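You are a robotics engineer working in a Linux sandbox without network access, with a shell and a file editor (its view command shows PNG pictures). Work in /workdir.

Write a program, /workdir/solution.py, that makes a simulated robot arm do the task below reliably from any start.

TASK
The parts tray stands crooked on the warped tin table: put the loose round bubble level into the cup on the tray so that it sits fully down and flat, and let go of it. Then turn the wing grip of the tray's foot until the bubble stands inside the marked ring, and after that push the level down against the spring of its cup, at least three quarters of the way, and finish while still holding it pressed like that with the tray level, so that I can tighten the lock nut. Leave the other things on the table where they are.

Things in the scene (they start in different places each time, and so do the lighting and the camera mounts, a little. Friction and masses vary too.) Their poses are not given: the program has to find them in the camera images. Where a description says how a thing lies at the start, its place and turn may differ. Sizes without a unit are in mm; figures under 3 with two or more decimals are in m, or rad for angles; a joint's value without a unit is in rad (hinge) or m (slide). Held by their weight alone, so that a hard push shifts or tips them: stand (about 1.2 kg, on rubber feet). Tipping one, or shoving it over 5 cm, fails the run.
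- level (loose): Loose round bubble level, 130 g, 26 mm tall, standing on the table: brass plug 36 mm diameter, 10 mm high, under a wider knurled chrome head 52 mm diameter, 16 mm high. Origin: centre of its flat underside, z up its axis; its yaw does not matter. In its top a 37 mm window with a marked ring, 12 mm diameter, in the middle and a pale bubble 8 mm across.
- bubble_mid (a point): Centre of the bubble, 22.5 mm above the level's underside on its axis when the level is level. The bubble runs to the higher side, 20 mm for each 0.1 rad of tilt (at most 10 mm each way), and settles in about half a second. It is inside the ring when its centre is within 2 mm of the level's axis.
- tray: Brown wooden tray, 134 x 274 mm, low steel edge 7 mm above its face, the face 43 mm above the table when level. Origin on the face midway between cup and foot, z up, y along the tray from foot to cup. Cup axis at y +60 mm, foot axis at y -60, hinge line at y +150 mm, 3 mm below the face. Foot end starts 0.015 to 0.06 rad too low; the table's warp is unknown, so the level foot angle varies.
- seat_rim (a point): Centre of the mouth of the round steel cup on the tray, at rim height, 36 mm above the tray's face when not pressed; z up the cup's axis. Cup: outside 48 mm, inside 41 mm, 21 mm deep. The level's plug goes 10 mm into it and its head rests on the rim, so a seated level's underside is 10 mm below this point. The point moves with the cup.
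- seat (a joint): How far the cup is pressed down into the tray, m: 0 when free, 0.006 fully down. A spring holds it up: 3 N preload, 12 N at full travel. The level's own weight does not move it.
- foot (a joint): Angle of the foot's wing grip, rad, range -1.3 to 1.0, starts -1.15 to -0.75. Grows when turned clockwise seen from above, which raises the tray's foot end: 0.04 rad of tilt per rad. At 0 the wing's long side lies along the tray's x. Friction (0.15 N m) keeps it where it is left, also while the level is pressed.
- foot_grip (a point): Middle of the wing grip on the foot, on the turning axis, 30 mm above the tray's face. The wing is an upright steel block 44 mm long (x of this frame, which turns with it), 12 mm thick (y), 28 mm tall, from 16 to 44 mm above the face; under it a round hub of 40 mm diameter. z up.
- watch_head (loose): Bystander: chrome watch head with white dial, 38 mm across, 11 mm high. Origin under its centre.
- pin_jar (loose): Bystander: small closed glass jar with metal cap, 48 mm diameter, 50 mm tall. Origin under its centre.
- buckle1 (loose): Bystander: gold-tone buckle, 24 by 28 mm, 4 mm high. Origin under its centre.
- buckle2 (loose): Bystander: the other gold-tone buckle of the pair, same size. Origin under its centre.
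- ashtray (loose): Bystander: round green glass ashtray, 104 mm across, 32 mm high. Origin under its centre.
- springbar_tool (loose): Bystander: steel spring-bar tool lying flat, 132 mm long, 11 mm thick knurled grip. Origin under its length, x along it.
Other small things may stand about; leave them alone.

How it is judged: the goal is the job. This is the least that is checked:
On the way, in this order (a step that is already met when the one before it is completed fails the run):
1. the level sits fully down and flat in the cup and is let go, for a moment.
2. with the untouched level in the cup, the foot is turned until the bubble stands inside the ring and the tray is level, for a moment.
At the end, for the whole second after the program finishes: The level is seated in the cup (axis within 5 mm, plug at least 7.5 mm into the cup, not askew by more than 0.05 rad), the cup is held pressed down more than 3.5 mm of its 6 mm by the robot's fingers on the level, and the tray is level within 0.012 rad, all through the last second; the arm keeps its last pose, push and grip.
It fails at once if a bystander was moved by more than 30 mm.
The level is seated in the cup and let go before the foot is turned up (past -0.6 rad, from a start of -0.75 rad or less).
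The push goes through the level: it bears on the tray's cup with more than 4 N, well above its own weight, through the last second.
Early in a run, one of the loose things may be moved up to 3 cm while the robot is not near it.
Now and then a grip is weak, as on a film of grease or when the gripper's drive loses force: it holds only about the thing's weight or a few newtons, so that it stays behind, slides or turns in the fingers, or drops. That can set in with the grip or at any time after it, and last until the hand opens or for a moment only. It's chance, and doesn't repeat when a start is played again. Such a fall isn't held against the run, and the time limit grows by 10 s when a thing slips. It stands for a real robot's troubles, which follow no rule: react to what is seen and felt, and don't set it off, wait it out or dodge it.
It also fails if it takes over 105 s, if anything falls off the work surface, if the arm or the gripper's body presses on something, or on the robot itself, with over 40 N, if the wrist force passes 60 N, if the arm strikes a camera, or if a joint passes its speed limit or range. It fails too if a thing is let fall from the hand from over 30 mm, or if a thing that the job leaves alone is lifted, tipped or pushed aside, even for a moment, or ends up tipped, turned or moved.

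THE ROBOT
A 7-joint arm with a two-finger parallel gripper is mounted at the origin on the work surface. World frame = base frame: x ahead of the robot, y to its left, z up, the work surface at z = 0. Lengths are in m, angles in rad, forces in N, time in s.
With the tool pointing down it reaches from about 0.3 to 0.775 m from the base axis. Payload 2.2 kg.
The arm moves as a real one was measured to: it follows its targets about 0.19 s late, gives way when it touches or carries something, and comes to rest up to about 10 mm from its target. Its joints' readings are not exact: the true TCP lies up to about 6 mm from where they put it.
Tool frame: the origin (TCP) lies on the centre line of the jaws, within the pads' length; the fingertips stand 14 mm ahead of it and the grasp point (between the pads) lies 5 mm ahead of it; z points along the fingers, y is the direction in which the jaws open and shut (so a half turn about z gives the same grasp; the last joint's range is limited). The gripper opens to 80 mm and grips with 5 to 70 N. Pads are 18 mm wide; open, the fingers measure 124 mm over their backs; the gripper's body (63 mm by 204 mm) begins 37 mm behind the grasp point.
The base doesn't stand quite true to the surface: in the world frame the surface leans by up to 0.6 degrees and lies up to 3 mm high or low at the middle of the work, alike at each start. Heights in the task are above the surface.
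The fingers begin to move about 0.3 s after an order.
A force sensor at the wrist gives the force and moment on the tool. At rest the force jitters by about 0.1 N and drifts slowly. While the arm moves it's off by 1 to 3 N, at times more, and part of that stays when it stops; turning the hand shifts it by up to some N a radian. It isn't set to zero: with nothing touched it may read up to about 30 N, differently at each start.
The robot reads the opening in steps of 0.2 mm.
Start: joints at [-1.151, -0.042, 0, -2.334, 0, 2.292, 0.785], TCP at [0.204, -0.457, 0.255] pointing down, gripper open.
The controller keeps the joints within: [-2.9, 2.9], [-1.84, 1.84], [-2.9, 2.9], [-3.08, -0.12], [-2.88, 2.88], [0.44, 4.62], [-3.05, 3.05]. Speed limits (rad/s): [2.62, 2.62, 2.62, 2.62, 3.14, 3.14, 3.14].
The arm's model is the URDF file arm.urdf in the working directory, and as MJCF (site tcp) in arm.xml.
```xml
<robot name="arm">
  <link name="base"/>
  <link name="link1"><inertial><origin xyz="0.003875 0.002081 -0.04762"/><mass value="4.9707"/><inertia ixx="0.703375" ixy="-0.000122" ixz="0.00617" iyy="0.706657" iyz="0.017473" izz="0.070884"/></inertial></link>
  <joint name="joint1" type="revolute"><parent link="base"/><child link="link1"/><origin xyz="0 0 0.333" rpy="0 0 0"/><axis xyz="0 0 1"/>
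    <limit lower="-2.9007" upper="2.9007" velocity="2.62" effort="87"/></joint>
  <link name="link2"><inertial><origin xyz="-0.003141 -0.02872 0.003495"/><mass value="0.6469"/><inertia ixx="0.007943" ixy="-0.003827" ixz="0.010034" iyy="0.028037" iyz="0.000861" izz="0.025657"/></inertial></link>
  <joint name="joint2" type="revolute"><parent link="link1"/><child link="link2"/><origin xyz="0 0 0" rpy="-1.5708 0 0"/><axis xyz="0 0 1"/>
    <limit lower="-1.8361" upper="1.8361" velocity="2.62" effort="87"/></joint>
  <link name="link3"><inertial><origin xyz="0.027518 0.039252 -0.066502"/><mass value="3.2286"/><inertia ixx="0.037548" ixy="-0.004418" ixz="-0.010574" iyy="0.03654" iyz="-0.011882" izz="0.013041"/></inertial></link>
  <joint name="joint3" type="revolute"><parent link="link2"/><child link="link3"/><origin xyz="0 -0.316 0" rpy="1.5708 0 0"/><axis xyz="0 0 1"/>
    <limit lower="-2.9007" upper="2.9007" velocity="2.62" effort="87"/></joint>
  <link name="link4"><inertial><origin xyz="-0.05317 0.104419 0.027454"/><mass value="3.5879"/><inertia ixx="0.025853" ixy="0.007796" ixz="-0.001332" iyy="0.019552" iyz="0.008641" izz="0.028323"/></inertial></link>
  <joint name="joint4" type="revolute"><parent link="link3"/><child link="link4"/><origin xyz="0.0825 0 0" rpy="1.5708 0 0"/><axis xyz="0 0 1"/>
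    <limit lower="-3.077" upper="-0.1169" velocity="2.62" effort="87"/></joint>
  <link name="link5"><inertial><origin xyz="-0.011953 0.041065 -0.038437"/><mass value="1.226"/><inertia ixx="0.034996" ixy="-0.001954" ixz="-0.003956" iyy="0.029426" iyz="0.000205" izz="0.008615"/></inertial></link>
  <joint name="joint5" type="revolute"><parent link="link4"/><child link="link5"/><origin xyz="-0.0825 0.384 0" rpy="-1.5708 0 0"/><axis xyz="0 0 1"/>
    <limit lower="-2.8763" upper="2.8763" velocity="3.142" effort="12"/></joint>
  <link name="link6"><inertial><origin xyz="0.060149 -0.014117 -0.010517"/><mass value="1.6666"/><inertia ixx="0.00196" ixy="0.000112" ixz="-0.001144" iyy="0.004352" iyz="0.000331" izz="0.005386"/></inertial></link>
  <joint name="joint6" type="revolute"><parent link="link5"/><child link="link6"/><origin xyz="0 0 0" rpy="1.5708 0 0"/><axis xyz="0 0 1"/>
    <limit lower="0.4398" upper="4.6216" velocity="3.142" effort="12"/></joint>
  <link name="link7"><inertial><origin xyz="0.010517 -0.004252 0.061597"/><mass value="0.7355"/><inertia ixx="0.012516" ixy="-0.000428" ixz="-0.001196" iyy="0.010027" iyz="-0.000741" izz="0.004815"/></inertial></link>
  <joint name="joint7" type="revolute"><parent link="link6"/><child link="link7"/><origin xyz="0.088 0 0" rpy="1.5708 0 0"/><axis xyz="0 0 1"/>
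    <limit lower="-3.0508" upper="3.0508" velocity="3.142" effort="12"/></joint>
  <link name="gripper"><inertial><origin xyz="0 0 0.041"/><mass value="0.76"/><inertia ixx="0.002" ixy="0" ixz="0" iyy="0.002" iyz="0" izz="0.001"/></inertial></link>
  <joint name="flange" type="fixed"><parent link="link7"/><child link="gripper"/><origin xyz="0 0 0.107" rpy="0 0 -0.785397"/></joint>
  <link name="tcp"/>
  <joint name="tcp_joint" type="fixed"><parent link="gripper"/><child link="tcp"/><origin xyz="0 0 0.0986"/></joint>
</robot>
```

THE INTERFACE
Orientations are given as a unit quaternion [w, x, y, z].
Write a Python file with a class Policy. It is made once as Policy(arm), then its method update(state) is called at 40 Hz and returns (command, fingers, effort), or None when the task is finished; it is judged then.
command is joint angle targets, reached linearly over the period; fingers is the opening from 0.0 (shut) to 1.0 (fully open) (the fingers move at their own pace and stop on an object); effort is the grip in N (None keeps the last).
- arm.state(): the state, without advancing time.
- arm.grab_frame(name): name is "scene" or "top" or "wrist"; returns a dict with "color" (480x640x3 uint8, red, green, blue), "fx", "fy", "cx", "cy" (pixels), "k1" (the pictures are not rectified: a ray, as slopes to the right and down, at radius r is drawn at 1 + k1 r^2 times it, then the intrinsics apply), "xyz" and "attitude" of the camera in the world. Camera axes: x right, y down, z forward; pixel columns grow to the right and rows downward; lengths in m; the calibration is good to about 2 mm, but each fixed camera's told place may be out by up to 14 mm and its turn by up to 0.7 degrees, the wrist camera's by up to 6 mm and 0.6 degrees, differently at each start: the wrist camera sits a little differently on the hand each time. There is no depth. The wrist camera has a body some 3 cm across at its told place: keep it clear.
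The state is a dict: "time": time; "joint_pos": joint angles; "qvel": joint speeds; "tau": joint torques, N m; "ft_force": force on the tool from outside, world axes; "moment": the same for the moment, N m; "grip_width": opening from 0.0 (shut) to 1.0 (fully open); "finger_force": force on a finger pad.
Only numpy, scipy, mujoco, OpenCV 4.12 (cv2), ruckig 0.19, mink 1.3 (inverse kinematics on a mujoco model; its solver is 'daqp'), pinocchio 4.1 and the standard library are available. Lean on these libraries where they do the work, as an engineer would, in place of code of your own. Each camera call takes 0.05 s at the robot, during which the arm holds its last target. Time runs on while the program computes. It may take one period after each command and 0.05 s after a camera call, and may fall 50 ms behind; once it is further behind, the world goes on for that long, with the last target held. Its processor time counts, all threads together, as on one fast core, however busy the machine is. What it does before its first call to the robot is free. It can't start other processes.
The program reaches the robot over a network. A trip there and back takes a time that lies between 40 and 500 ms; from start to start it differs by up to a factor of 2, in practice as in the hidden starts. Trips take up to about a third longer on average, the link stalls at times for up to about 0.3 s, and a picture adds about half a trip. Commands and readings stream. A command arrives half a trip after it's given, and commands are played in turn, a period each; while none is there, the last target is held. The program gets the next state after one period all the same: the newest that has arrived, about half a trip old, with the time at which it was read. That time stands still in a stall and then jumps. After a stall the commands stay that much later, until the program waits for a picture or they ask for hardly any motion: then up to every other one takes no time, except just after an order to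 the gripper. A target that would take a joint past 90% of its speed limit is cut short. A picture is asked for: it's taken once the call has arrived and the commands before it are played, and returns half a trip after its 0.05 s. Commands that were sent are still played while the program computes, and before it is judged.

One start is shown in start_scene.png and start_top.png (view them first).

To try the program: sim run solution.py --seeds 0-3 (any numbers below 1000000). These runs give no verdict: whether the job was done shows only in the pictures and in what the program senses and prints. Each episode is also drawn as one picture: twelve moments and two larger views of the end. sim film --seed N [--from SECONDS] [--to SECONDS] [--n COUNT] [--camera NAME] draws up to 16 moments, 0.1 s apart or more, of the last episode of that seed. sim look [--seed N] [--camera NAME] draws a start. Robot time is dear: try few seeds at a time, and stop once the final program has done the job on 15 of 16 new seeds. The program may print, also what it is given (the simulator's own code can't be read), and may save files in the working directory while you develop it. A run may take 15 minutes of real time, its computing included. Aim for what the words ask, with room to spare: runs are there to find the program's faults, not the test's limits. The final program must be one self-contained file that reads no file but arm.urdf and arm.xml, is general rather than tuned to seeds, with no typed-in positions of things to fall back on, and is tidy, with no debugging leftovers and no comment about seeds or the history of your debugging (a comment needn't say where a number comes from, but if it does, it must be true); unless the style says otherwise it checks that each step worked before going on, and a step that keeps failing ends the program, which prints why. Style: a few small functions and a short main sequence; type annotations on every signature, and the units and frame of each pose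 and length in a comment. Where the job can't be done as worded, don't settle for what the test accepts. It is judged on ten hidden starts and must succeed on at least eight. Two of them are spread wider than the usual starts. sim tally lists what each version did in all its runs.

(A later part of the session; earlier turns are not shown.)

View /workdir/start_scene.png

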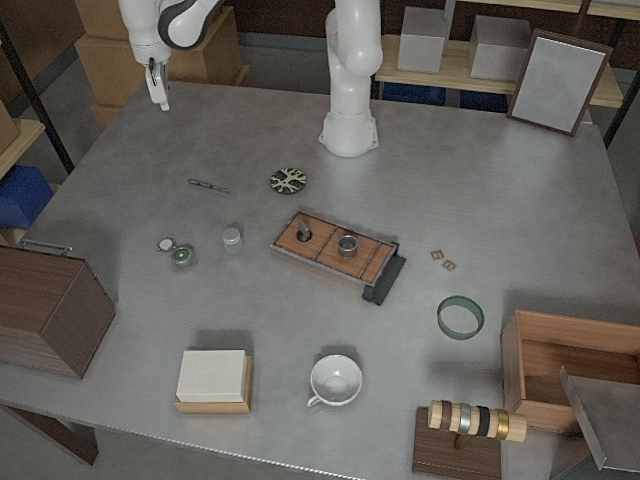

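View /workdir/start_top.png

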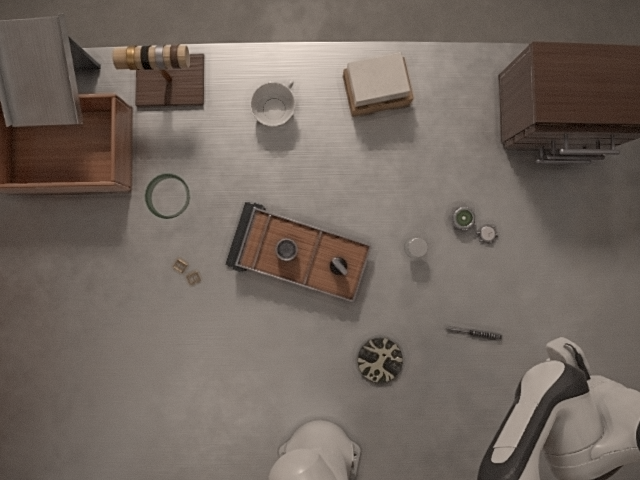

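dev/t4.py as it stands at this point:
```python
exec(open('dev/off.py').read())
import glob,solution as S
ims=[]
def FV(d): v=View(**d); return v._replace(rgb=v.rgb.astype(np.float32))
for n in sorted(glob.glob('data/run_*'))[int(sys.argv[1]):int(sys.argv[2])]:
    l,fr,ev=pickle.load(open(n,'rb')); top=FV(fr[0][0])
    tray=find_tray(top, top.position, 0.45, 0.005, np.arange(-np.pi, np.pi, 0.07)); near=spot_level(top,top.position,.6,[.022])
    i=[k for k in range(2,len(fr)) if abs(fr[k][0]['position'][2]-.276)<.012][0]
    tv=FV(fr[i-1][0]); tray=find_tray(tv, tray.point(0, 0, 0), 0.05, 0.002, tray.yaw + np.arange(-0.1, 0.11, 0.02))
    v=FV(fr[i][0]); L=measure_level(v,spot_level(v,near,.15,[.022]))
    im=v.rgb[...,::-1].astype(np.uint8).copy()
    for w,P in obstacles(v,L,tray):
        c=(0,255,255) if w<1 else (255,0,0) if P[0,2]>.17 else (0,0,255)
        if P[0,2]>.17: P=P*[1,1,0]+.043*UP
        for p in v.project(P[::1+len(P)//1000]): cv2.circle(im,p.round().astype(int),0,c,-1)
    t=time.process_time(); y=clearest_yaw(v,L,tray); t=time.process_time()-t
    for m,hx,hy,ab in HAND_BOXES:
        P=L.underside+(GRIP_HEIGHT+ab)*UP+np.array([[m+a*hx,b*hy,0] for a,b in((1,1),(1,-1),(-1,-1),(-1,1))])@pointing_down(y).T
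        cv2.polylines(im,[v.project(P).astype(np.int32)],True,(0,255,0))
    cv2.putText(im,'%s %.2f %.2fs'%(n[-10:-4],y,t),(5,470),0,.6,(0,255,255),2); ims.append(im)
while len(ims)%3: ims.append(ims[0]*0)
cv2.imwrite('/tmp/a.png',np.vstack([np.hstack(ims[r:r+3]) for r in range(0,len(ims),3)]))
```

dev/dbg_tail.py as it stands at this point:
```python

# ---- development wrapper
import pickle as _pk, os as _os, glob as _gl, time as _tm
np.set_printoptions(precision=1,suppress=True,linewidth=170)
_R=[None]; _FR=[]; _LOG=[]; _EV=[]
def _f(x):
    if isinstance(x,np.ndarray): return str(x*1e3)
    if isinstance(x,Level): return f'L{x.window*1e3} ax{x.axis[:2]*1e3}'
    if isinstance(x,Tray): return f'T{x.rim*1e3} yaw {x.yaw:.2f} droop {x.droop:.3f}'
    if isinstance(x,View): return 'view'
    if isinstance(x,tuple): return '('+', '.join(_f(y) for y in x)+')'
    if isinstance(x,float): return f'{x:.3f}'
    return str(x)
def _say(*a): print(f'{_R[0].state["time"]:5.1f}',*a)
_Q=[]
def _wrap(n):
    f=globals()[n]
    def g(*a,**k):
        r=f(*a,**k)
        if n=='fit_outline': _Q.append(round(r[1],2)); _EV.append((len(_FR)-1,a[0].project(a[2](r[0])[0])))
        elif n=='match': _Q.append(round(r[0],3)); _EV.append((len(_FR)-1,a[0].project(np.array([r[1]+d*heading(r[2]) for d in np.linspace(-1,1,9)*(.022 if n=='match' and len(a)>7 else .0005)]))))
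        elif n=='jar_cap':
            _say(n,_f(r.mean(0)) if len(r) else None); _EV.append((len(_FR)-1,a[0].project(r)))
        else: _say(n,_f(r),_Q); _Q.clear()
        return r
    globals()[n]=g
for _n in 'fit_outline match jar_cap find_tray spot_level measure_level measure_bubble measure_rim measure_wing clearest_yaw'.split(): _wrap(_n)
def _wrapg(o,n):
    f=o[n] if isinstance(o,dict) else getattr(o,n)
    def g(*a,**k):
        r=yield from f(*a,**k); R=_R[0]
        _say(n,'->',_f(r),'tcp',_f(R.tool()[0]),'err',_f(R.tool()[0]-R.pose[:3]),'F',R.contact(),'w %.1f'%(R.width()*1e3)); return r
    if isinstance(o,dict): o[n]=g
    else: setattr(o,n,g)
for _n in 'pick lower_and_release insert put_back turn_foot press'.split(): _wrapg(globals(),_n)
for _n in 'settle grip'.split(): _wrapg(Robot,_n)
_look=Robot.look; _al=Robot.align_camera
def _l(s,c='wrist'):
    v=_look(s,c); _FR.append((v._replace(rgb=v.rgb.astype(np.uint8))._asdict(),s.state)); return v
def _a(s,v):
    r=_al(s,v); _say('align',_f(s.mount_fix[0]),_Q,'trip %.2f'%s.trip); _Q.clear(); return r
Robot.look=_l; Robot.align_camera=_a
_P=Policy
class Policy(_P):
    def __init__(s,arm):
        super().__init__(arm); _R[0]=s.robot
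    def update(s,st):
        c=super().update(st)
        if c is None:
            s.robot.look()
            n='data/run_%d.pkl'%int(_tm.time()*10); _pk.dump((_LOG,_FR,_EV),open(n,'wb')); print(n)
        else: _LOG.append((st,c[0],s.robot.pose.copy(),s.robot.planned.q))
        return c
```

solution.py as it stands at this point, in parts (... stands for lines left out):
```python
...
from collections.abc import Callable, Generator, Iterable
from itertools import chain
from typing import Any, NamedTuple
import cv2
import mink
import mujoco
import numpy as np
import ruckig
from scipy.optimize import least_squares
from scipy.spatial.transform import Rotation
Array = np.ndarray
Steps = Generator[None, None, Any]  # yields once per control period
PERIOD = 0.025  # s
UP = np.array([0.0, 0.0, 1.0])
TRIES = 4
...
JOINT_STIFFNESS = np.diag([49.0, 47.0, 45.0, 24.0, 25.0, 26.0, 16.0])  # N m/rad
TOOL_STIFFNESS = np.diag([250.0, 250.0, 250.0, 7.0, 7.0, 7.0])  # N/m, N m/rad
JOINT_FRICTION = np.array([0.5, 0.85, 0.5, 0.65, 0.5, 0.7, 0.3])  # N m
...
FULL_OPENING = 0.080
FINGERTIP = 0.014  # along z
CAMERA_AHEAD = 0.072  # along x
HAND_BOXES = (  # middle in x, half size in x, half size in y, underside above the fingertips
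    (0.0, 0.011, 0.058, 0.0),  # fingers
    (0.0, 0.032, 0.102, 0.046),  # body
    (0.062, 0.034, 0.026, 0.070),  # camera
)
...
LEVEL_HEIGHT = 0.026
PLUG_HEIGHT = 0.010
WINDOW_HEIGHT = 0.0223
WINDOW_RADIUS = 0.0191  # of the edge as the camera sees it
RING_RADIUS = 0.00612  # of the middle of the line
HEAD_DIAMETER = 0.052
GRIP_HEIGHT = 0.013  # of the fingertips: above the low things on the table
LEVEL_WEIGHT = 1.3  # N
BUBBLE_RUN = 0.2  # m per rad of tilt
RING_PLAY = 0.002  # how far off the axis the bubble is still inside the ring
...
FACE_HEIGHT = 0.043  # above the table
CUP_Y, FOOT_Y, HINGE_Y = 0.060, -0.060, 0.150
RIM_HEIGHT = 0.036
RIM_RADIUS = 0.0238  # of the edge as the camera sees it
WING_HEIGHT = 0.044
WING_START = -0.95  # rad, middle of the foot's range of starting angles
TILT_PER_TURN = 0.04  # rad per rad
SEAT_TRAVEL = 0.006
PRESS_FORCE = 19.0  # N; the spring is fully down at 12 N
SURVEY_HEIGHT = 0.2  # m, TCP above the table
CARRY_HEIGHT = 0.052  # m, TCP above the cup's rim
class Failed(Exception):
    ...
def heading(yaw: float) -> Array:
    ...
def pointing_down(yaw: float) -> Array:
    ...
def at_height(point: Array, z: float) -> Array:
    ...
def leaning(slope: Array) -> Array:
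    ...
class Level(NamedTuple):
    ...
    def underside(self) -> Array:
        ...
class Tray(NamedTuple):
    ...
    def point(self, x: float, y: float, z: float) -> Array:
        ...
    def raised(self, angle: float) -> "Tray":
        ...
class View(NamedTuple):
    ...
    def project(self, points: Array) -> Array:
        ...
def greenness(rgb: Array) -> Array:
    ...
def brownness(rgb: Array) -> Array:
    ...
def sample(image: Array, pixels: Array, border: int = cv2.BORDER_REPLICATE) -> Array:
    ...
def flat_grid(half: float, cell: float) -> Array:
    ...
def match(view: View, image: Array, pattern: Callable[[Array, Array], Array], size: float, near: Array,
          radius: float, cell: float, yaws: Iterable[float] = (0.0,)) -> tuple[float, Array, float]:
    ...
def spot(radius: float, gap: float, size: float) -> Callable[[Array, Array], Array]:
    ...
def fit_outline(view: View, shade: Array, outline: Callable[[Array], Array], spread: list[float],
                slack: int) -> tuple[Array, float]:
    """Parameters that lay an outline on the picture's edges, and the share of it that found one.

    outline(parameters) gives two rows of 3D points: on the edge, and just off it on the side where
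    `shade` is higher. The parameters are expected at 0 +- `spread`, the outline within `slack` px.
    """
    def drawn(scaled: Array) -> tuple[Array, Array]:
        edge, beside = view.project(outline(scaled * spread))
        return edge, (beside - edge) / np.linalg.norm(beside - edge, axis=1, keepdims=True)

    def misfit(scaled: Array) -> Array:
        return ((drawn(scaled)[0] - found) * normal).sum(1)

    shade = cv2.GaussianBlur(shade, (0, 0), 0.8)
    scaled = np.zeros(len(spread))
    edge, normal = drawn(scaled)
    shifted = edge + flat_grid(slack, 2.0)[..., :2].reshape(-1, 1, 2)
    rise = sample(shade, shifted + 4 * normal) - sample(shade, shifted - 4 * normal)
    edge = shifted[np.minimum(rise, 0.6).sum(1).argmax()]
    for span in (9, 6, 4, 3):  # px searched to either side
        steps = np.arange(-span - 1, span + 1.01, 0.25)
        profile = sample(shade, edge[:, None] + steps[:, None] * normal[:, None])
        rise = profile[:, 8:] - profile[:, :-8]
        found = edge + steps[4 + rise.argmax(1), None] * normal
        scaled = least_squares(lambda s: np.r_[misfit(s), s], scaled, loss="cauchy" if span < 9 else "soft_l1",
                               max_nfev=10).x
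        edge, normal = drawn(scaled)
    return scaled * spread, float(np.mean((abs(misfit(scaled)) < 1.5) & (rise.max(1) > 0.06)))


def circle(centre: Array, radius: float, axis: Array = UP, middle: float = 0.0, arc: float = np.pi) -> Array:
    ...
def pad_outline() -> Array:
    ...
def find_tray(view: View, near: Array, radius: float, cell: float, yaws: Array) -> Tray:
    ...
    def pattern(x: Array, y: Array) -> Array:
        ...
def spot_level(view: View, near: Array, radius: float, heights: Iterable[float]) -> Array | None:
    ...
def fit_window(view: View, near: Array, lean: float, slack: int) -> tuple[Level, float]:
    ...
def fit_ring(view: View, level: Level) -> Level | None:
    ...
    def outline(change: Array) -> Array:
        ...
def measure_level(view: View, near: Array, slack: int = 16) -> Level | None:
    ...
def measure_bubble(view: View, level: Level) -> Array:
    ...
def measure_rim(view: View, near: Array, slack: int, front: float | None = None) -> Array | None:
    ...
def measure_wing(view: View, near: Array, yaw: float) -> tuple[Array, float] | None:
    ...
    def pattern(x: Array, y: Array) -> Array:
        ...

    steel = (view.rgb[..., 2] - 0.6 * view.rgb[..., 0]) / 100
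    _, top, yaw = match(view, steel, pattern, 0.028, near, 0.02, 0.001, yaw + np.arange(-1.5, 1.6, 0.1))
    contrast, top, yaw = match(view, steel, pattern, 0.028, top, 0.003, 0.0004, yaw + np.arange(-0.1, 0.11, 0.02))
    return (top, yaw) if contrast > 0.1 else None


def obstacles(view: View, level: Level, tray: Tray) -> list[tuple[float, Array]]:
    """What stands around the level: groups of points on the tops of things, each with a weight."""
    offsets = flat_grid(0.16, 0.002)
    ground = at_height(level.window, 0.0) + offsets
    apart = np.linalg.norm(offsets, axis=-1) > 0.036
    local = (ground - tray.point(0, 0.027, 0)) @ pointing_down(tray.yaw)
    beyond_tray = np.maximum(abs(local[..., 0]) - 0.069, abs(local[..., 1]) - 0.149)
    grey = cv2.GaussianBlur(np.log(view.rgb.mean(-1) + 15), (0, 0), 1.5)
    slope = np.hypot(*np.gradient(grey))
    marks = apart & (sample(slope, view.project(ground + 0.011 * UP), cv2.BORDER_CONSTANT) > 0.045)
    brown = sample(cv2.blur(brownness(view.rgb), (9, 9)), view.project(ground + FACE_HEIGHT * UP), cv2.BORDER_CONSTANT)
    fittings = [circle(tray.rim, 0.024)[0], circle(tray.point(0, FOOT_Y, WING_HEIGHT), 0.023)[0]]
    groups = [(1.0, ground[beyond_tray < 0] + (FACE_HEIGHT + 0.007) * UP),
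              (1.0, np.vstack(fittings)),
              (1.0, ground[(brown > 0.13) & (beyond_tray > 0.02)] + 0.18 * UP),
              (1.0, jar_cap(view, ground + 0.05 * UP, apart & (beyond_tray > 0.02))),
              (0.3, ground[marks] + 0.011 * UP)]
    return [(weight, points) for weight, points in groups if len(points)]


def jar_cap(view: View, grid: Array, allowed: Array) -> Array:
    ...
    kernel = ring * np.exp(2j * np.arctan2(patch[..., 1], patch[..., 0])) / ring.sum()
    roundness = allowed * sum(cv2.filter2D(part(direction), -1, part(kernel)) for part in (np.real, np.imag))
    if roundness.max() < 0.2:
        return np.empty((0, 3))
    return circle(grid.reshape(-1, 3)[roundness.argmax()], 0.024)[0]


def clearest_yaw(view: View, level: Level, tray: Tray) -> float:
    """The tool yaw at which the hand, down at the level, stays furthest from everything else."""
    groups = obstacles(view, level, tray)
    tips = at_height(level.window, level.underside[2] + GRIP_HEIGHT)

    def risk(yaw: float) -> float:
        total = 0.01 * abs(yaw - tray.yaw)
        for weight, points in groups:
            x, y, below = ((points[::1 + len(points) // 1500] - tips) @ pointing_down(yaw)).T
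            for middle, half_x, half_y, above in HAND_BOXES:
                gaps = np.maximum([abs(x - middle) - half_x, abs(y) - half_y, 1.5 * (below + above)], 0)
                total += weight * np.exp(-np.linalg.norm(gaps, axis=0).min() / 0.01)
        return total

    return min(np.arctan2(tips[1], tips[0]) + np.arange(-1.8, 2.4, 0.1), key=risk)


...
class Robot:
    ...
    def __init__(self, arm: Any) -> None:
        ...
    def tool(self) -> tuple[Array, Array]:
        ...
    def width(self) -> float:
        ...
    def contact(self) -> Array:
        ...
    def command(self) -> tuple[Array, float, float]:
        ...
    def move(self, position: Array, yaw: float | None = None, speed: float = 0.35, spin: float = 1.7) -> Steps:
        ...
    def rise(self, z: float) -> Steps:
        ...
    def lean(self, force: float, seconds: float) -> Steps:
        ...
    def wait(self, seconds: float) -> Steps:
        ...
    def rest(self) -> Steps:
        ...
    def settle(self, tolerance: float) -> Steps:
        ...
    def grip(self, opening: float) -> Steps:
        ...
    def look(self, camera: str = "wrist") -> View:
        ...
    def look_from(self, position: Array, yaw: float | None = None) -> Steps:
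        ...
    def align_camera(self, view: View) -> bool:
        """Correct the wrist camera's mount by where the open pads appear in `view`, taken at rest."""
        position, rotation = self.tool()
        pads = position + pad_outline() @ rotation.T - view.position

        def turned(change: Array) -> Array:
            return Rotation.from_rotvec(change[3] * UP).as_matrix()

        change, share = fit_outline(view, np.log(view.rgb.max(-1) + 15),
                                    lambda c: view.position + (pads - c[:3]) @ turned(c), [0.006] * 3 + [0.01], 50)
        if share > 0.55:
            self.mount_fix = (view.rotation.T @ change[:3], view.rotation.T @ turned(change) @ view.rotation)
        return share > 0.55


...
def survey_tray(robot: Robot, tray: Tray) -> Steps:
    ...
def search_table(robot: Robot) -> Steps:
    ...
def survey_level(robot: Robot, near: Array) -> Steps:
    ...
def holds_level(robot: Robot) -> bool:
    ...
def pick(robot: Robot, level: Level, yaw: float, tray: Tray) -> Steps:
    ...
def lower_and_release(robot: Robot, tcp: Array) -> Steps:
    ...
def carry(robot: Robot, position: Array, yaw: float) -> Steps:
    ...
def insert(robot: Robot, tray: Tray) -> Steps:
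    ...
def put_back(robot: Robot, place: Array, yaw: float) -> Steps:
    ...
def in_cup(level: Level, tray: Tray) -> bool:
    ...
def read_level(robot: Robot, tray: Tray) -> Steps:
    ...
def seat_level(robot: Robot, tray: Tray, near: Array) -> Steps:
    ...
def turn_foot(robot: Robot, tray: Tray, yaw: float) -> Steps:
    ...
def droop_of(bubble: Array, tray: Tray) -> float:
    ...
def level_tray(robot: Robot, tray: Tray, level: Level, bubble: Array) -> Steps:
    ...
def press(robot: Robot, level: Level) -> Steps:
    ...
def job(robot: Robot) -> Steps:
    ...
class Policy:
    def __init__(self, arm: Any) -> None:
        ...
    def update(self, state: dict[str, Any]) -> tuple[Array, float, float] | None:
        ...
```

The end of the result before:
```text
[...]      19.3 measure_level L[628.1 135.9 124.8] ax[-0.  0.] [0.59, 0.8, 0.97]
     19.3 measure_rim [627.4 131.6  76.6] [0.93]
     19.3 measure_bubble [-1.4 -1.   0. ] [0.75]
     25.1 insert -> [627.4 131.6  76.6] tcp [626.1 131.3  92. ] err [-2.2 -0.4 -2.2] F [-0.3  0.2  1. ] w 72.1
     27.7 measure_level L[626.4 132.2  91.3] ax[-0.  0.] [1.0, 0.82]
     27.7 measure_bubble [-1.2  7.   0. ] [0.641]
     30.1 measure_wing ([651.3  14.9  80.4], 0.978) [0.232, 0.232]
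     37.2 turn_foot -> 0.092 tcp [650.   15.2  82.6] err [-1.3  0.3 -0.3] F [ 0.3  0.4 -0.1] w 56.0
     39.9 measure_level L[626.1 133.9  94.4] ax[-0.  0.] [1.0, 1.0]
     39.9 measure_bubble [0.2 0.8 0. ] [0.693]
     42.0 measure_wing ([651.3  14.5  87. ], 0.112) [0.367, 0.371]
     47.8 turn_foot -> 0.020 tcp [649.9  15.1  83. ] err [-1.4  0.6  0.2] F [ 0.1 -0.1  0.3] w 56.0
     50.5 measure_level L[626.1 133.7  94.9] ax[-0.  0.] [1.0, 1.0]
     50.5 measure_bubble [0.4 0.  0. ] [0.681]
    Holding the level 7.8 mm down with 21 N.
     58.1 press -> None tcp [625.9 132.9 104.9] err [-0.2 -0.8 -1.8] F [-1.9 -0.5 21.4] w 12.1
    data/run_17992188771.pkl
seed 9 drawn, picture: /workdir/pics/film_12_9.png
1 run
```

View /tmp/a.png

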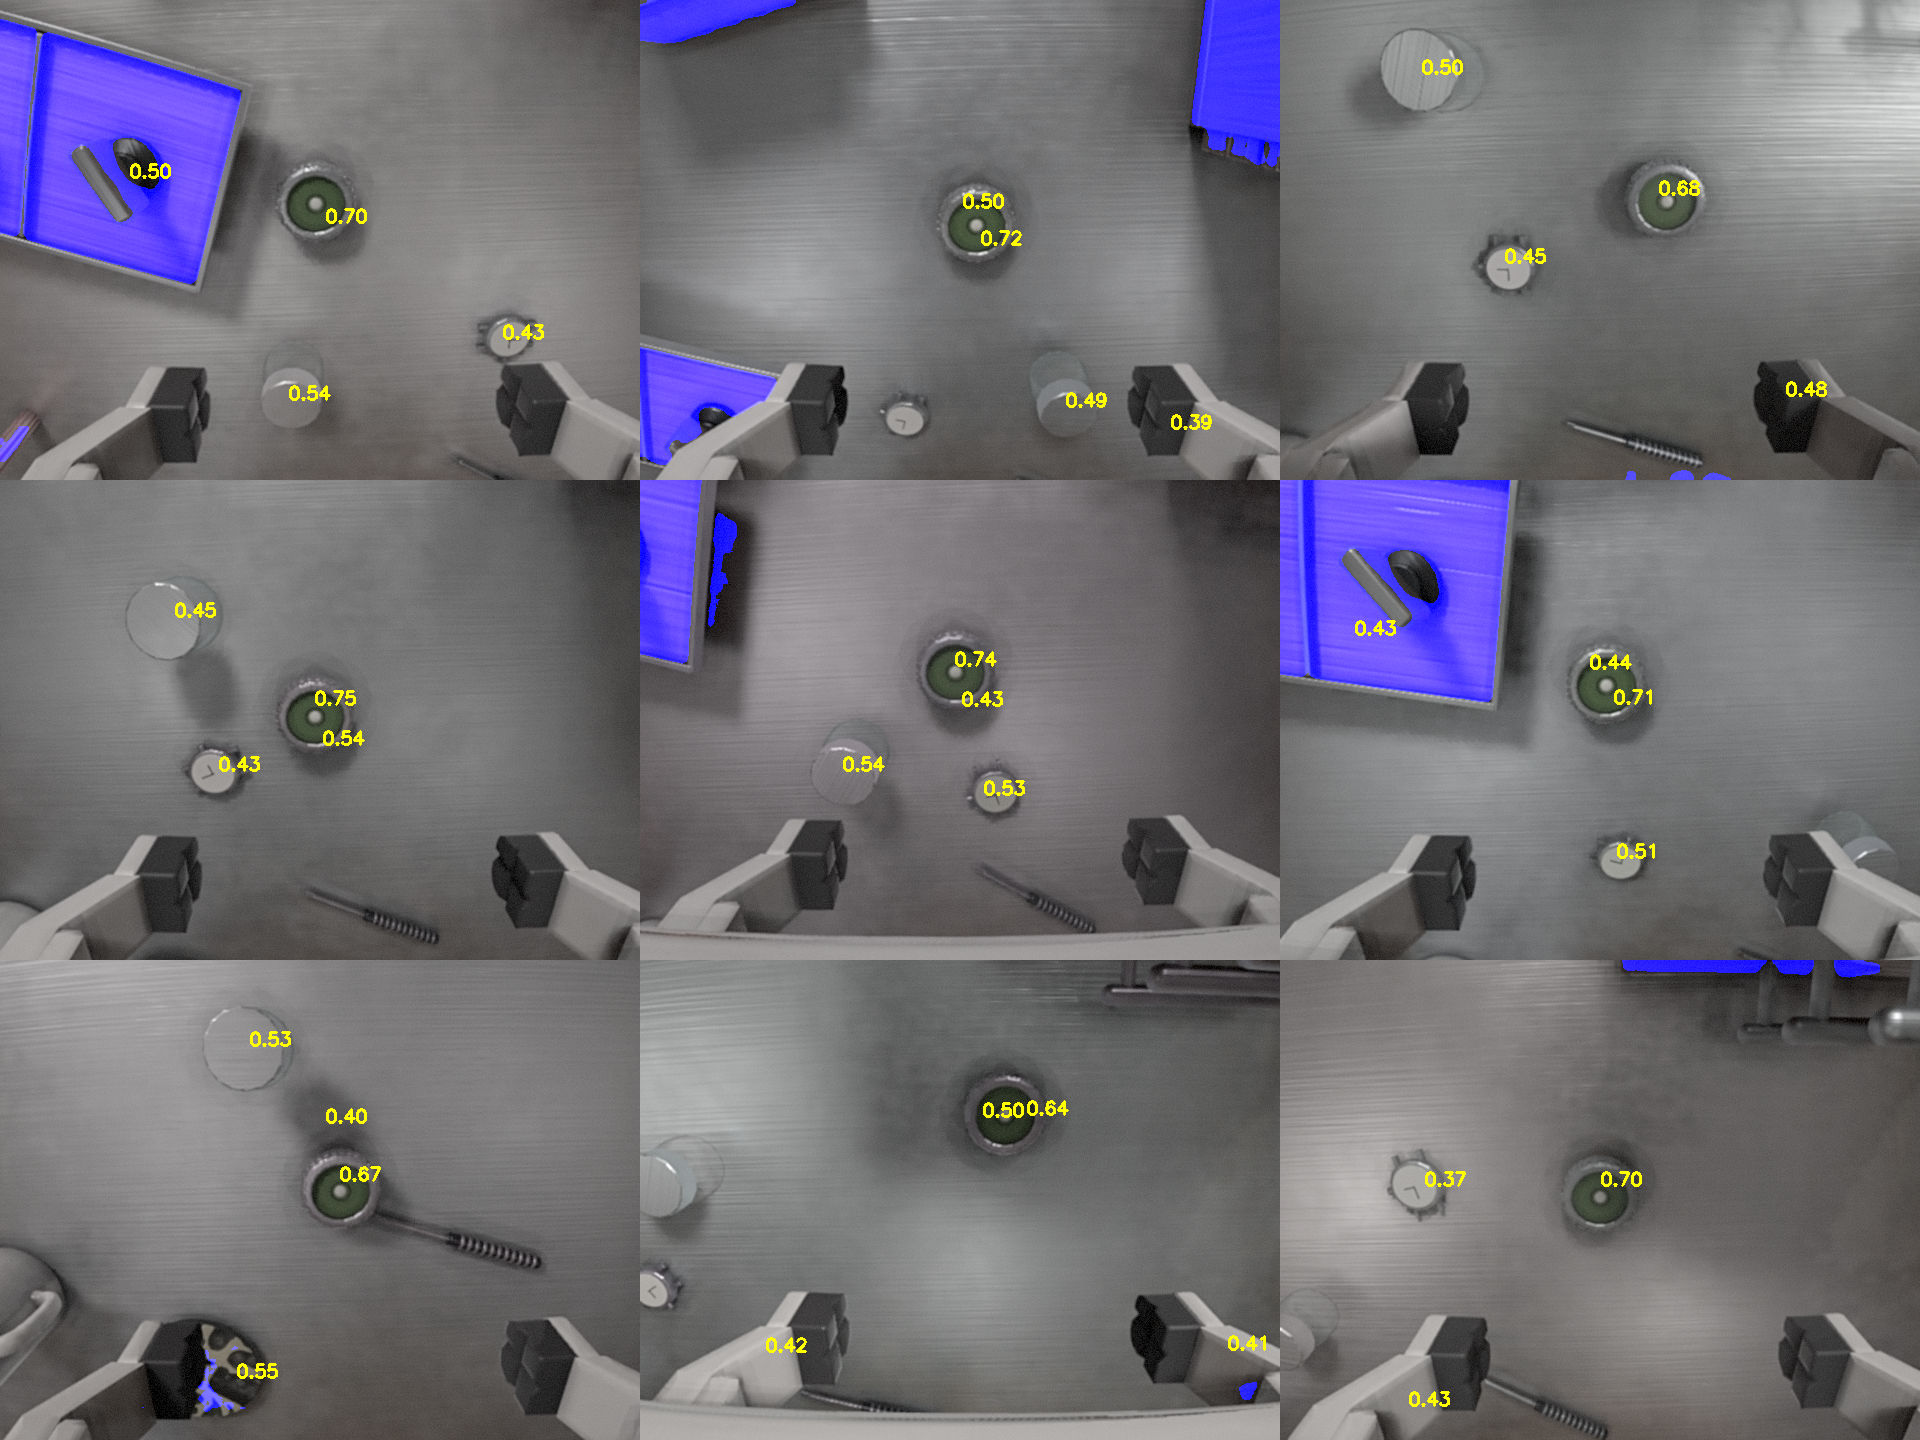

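```bash
cd /workdir; cat > dev/t6.py <<'E'
exec(open('dev/t4.py').read().split("for n in")[0])
J=[(292,397),(428,405),(140,68),(163,140),(205,290),None,(243,88),(12,223),None]
for n,j in zip(sorted(glob.glob('data/run_*')),J):
    l,fr,ev=pickle.load(open(n,'rb')); i=[k for k in range(2,len(fr)) if abs(fr[k][0]['position'][2]-.276)<.012][0]
    v=FV(fr[i][0]); L=measure_level(v,spot_level(v,v.position-[.075,0,0],.1,[.022]))
    off=flat_grid(.2,.001); grid=at_height(L.window,.05)+off; uv=v.project(grid)
    grey = cv2.GaussianBlur(np.log(v.rgb.mean(-1) + 15), (0, 0), .8)
    ax,ay=np.gradient(sample(grey,uv)); o=[]
    for R,sub in ((.023,0),(.024,0),(.025,0),(.026,0),(.027,0),(.025,1),(.026,1)):
        d=(ax+1j*ay)**2/(ax**2+ay**2+.006**2); patch=flat_grid(.03,.001); rr=np.linalg.norm(patch,axis=-1); ring=abs(rr-R)<.001; inn=abs(rr-R+.005)<.002
        k=(ring/ring.sum()-sub*.5*inn/inn.sum())*np.exp(2j*np.arctan2(patch[...,1],patch[...,0]))
        r=sum(cv2.filter2D(p(d),-1,p(k)) for p in (np.real,np.imag))*(np.linalg.norm(off,axis=-1)>.045)
        m=np.linalg.norm(uv-(j or (-999,0)),axis=-1)
        o.append('%.2f/%.2f'%((r*(m<25)).max(),(r*(m>40)*(np.linalg.norm(off,axis=-1)<.135)).max()))
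    print(*o)
    im=cv2.resize(fr[1][0]['rgb'][320:480,40:640,::-1],None,fx=1.6,fy=1.6); im=cv2.convertScaleAbs(im,alpha=1.5)
    for p in ([e[1] for e in ev if e[0]==1][0]-[40,320])*1.6+.3: cv2.circle(im,p.round().astype(int),1,(0,0,255),-1)
    ims.append(im)
ims.append(ims[0]*0)
cv2.imwrite('/tmp/a.png',np.vstack([np.hstack(ims[r:r+2]) for r in range(0,len(ims),2)]))
E
python dev/t6.py
```

View /tmp/a.png

```text
0.55/0.54 0.54/0.50 0.55/0.44 0.52/0.41 0.46/0.41 0.43/0.39 0.40/0.40
0.49/0.31 0.49/0.28 0.47/0.35 0.48/0.31 0.44/0.32 0.38/0.34 0.37/0.29
0.62/0.50 0.50/0.45 0.45/0.45 0.44/0.43 0.47/0.37 0.29/0.30 0.33/0.30
0.48/0.47 0.45/0.43 0.50/0.36 0.44/0.36 0.41/0.37 0.39/0.34 0.33/0.31
0.53/0.51 0.54/0.53 0.39/0.46 0.36/0.37 0.32/0.36 0.31/0.30 0.27/0.31
-0.00/0.66 -0.00/0.51 0.00/0.45 0.00/0.47 0.00/0.44 0.00/0.35 0.00/0.35
0.59/0.45 0.53/0.40 0.47/0.40 0.44/0.36 0.39/0.35 0.35/0.33 0.33/0.28
0.00/0.32 -0.00/0.33 -0.00/0.33 -0.00/0.35 0.00/0.33 -0.00/0.31 -0.00/0.30
-0.00/0.39 -0.00/0.37 -0.00/0.38 0.00/0.37 0.00/0.38 -0.00/0.31 0.00/0.31
```

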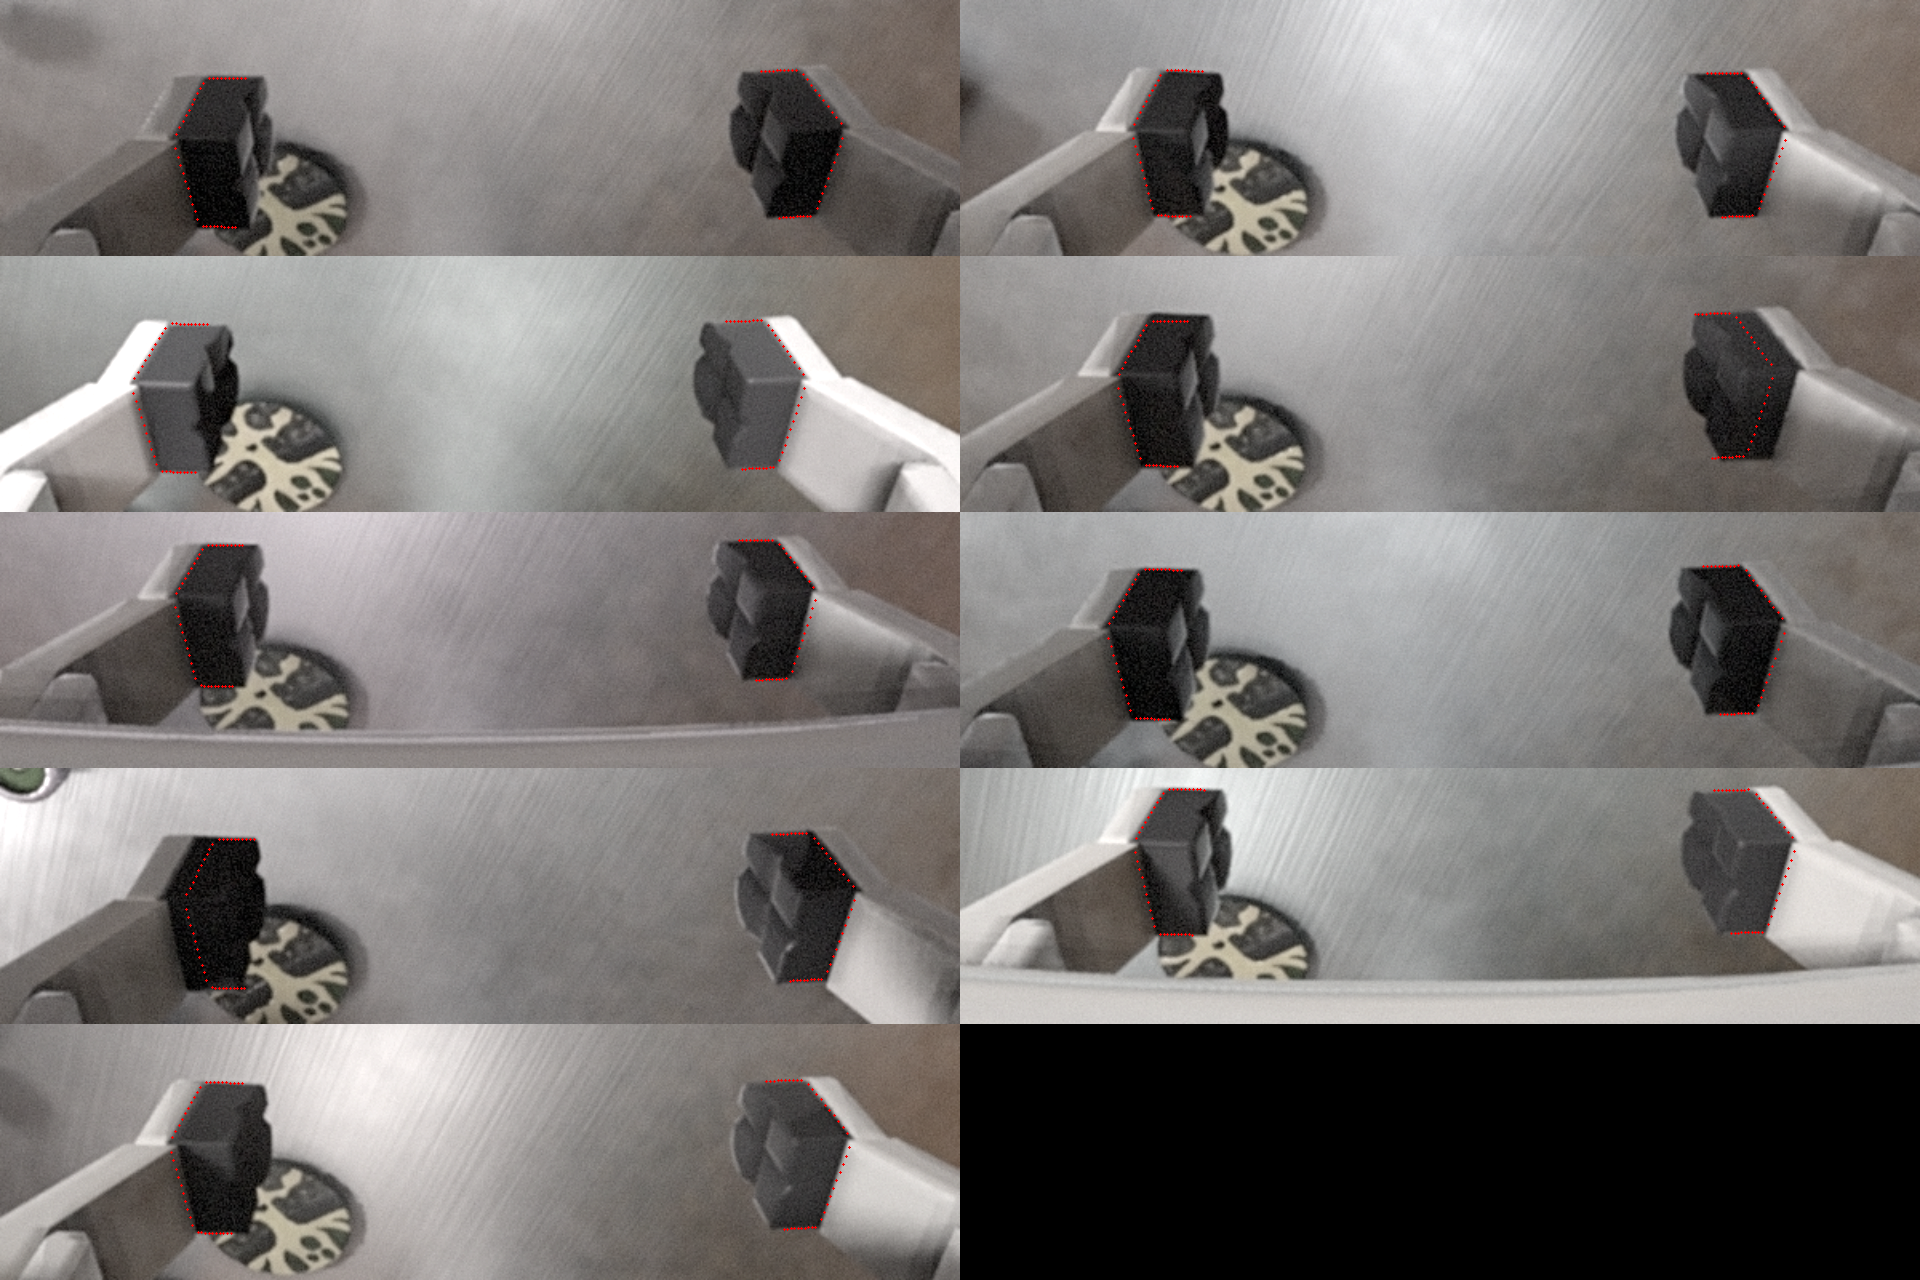

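```bash
cd /workdir; cat > dev/ed.py <<'E'
s=open('solution.py').read()
def rep(a,b):
    global s
    assert s.count(a)==1,a
    s=s.replace(a,b)
def between(a,b,new):
    global s
    i=s.index(a); j=s.index(b,i); s=s[:i]+new+s[j:]
def save(): open('solution.py','w').write(s)
E
python - <<'E'
exec(open('dev/ed.py').read())
between("    shifted = edge + flat_grid","    for span in",'''    zoomed = edge + np.linspace(-0.08, 0.08, 9)[:, None, None] * (edge - edge.mean(0))
    placings = (zoomed + flat_grid(slack, 3.0)[..., :2].reshape(-1, 1, 1, 2)).reshape(-1, *edge.shape)
    rise = sample(shade, placings + 4 * normal) - sample(shade, placings - 4 * normal)
    edge = placings[np.minimum(rise, 0.6).sum(1).argmax()]
''')
rep("np.log(view.rgb.max(-1) + 15)","np.log(view.rgb.max(-1) + 30)")
between("def obstacles(","def clearest_yaw(",'''def jar_caps(view: View, level: Level) -> Array:
    """Points around the few round edges near the level that could be the cap of the 50 mm tall jar."""
    offsets, patch = flat_grid(0.17, 0.001), flat_grid(0.026, 0.001)
    grid = at_height(level.window, 0.05) + offsets
    grey = cv2.GaussianBlur(np.log(view.rgb.mean(-1) + 15), (0, 0), 0.8)
    along_x, along_y = np.gradient(sample(grey, view.project(grid)))
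    direction = (along_x + 1j * along_y) ** 2 / (along_x**2 + along_y**2 + 0.006**2)  # angle doubled: either polarity
    ring = abs(np.linalg.norm(patch, axis=-1) - 0.0232) < 0.001
    kernel = ring * np.exp(2j * np.arctan2(patch[..., 1], patch[..., 0])) / ring.sum()
    roundness = sum(cv2.filter2D(part(direction), -1, part(kernel)) for part in (np.real, np.imag))
    roundness *= abs(np.linalg.norm(offsets, axis=-1) - 0.097) < 0.048
    caps = [np.empty((0, 3))]
    while roundness.max() > 0.4 and len(caps) <= 4:
        centre = grid.reshape(-1, 3)[roundness.argmax()]
        caps.append(circle(centre, 0.025)[0])
        roundness *= np.linalg.norm(grid - centre, axis=-1) > 0.04
    return np.vstack(caps)


def obstacles(view: View, level: Level, tray: Tray) -> list[tuple[float, Array]]:
    """What stands around the level: groups of points on the tops of things, each with a weight."""
    def seen(image: Array, z: float) -> Array:
        return sample(image, view.project(ground + z * UP), cv2.BORDER_CONSTANT)

    offsets = flat_grid(0.16, 0.002)
    ground = at_height(level.window, 0.0) + offsets
    local = (ground - tray.point(0, 0.027, 0)) @ pointing_down(tray.yaw)
    beyond_tray = np.maximum(abs(local[..., 0]) - 0.069, abs(local[..., 1]) - 0.149)
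    elsewhere = (beyond_tray > 0.03) & (np.linalg.norm(offsets, axis=-1) > 0.036)
    grey = cv2.GaussianBlur(np.log(view.rgb.mean(-1) + 15), (0, 0), 1.5)
    edges = elsewhere & (seen(np.hypot(*np.gradient(grey)), 0.011) > 0.045)
    brown = cv2.blur(brownness(view.rgb), (9, 9))
    furniture = elsewhere & (seen(brown, FACE_HEIGHT) > np.median(brown) + 0.06)
    fittings = [circle(tray.rim, 0.024)[0], circle(tray.point(0, FOOT_Y, WING_HEIGHT), 0.023)[0]]
    groups = [(1.0, ground[beyond_tray < 0] + (FACE_HEIGHT + 0.007) * UP),
              (1.0, np.vstack(fittings)),
              (1.0, jar_caps(view, level)),
              (0.6, ground[furniture] + 0.18 * UP),
              (0.3, ground[edges] + 0.011 * UP),  # most likely a low thing,
              (0.1, ground[edges] + 0.18 * UP)]  # but it may be a tall one
    return [(weight, points) for weight, points in groups if len(points)]


''')
rep("share > 0.55:\n","share > 0.65:\n"); rep("return share > 0.55","return share > 0.65")
save()
E
sed -i 's/jar_cap/jar_caps/g; s/_f(r.mean(0)) if len(r) else None/_f(r.reshape(-1,80,3).mean(1)[:,:2].ravel())/' dev/dbg_tail.py
sed -i 's/if P\[0,2\]>.17: P=/if w<.2: continue\n        if P[0,2]>.17: P=/; s/c=(0,255,255) if w<1/c=(0,255,255) if w<.5/' dev/t4.py
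cat > dev/t7.py <<'E'
exec(open('dev/t4.py').read().split("for n in")[0])
f0=S.fit_outline; Q=[]
def f(*a): 
    r=f0(*a); Q.append((np.round(r[0]*1e3,1),round(r[1],2))); return r
S.fit_outline=f
class A:
    def state(s): return s.st
for n in sorted(glob.glob('data/run_*')):
    l,fr,ev=pickle.load(open(n,'rb')); a=A(); a.st=fr[1][1]; r=Robot(a); Q.clear(); t=time.process_time(); r.align_camera(FV(fr[1][0])); t=time.process_time()-t
    # second picture, with the told mount
    p0,R0=r.tool(); v1=FV(fr[1][0]); r.state=fr[2][1]; p,R=r.tool(); r.align_camera(FV(fr[2][0])._replace(position=p+R@R0.T@(v1.position-p0),rotation=R@R0.T@v1.rotation))
    print(Q[0][0][:3]@R0,Q[1][0][:3]@R,Q[0][0][3],Q[1][0][3],Q[0][1],Q[1][1],round(t,2))
E
python dev/t7.py; python dev/t4.py 0 9
```

View /tmp/a.png

```text
[ 5.5331 -2.3424  3.6094] [ 5.0609 -2.1726  4.0009] -10.8 -11.8 0.76 0.9 0.15
[ 6.3703 -2.7363  1.5107] [ 6.2756 -2.4324  1.6853] 11.2 9.0 0.84 0.89 0.1
[3.9457 3.4109 3.407 ] [4.6407 3.3487 2.6039] -4.4 -4.3 0.81 0.88 0.07
[ 1.4582 -1.3166  4.2024] [ 1.198  -1.2115  4.6997] -1.4 -4.2 0.85 0.85 0.07
[ 1.3167 -0.7278 -2.9978] [ 0.7808 -0.4925 -2.2995] -7.4 -7.0 0.79 0.81 0.07
[1.8607 0.7252 3.4032] [1.5753 1.2087 3.6997] -3.2 -5.1 0.82 0.81 0.11
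[ 1.8436 -2.6762  6.2031] [ 1.5459 -2.3985  6.5029] -5.5 -5.4 0.84 0.8 0.1
[-1.9612 -2.9593 -0.9034] [-1.5936 -3.0056 -1.2987] 4.9 5.5 0.74 0.84 0.1
[ 1.819  -3.3463  3.903 ] [ 2.0477 -3.6374  3.6051] 1.4 2.4 0.79 0.8 0.1
```

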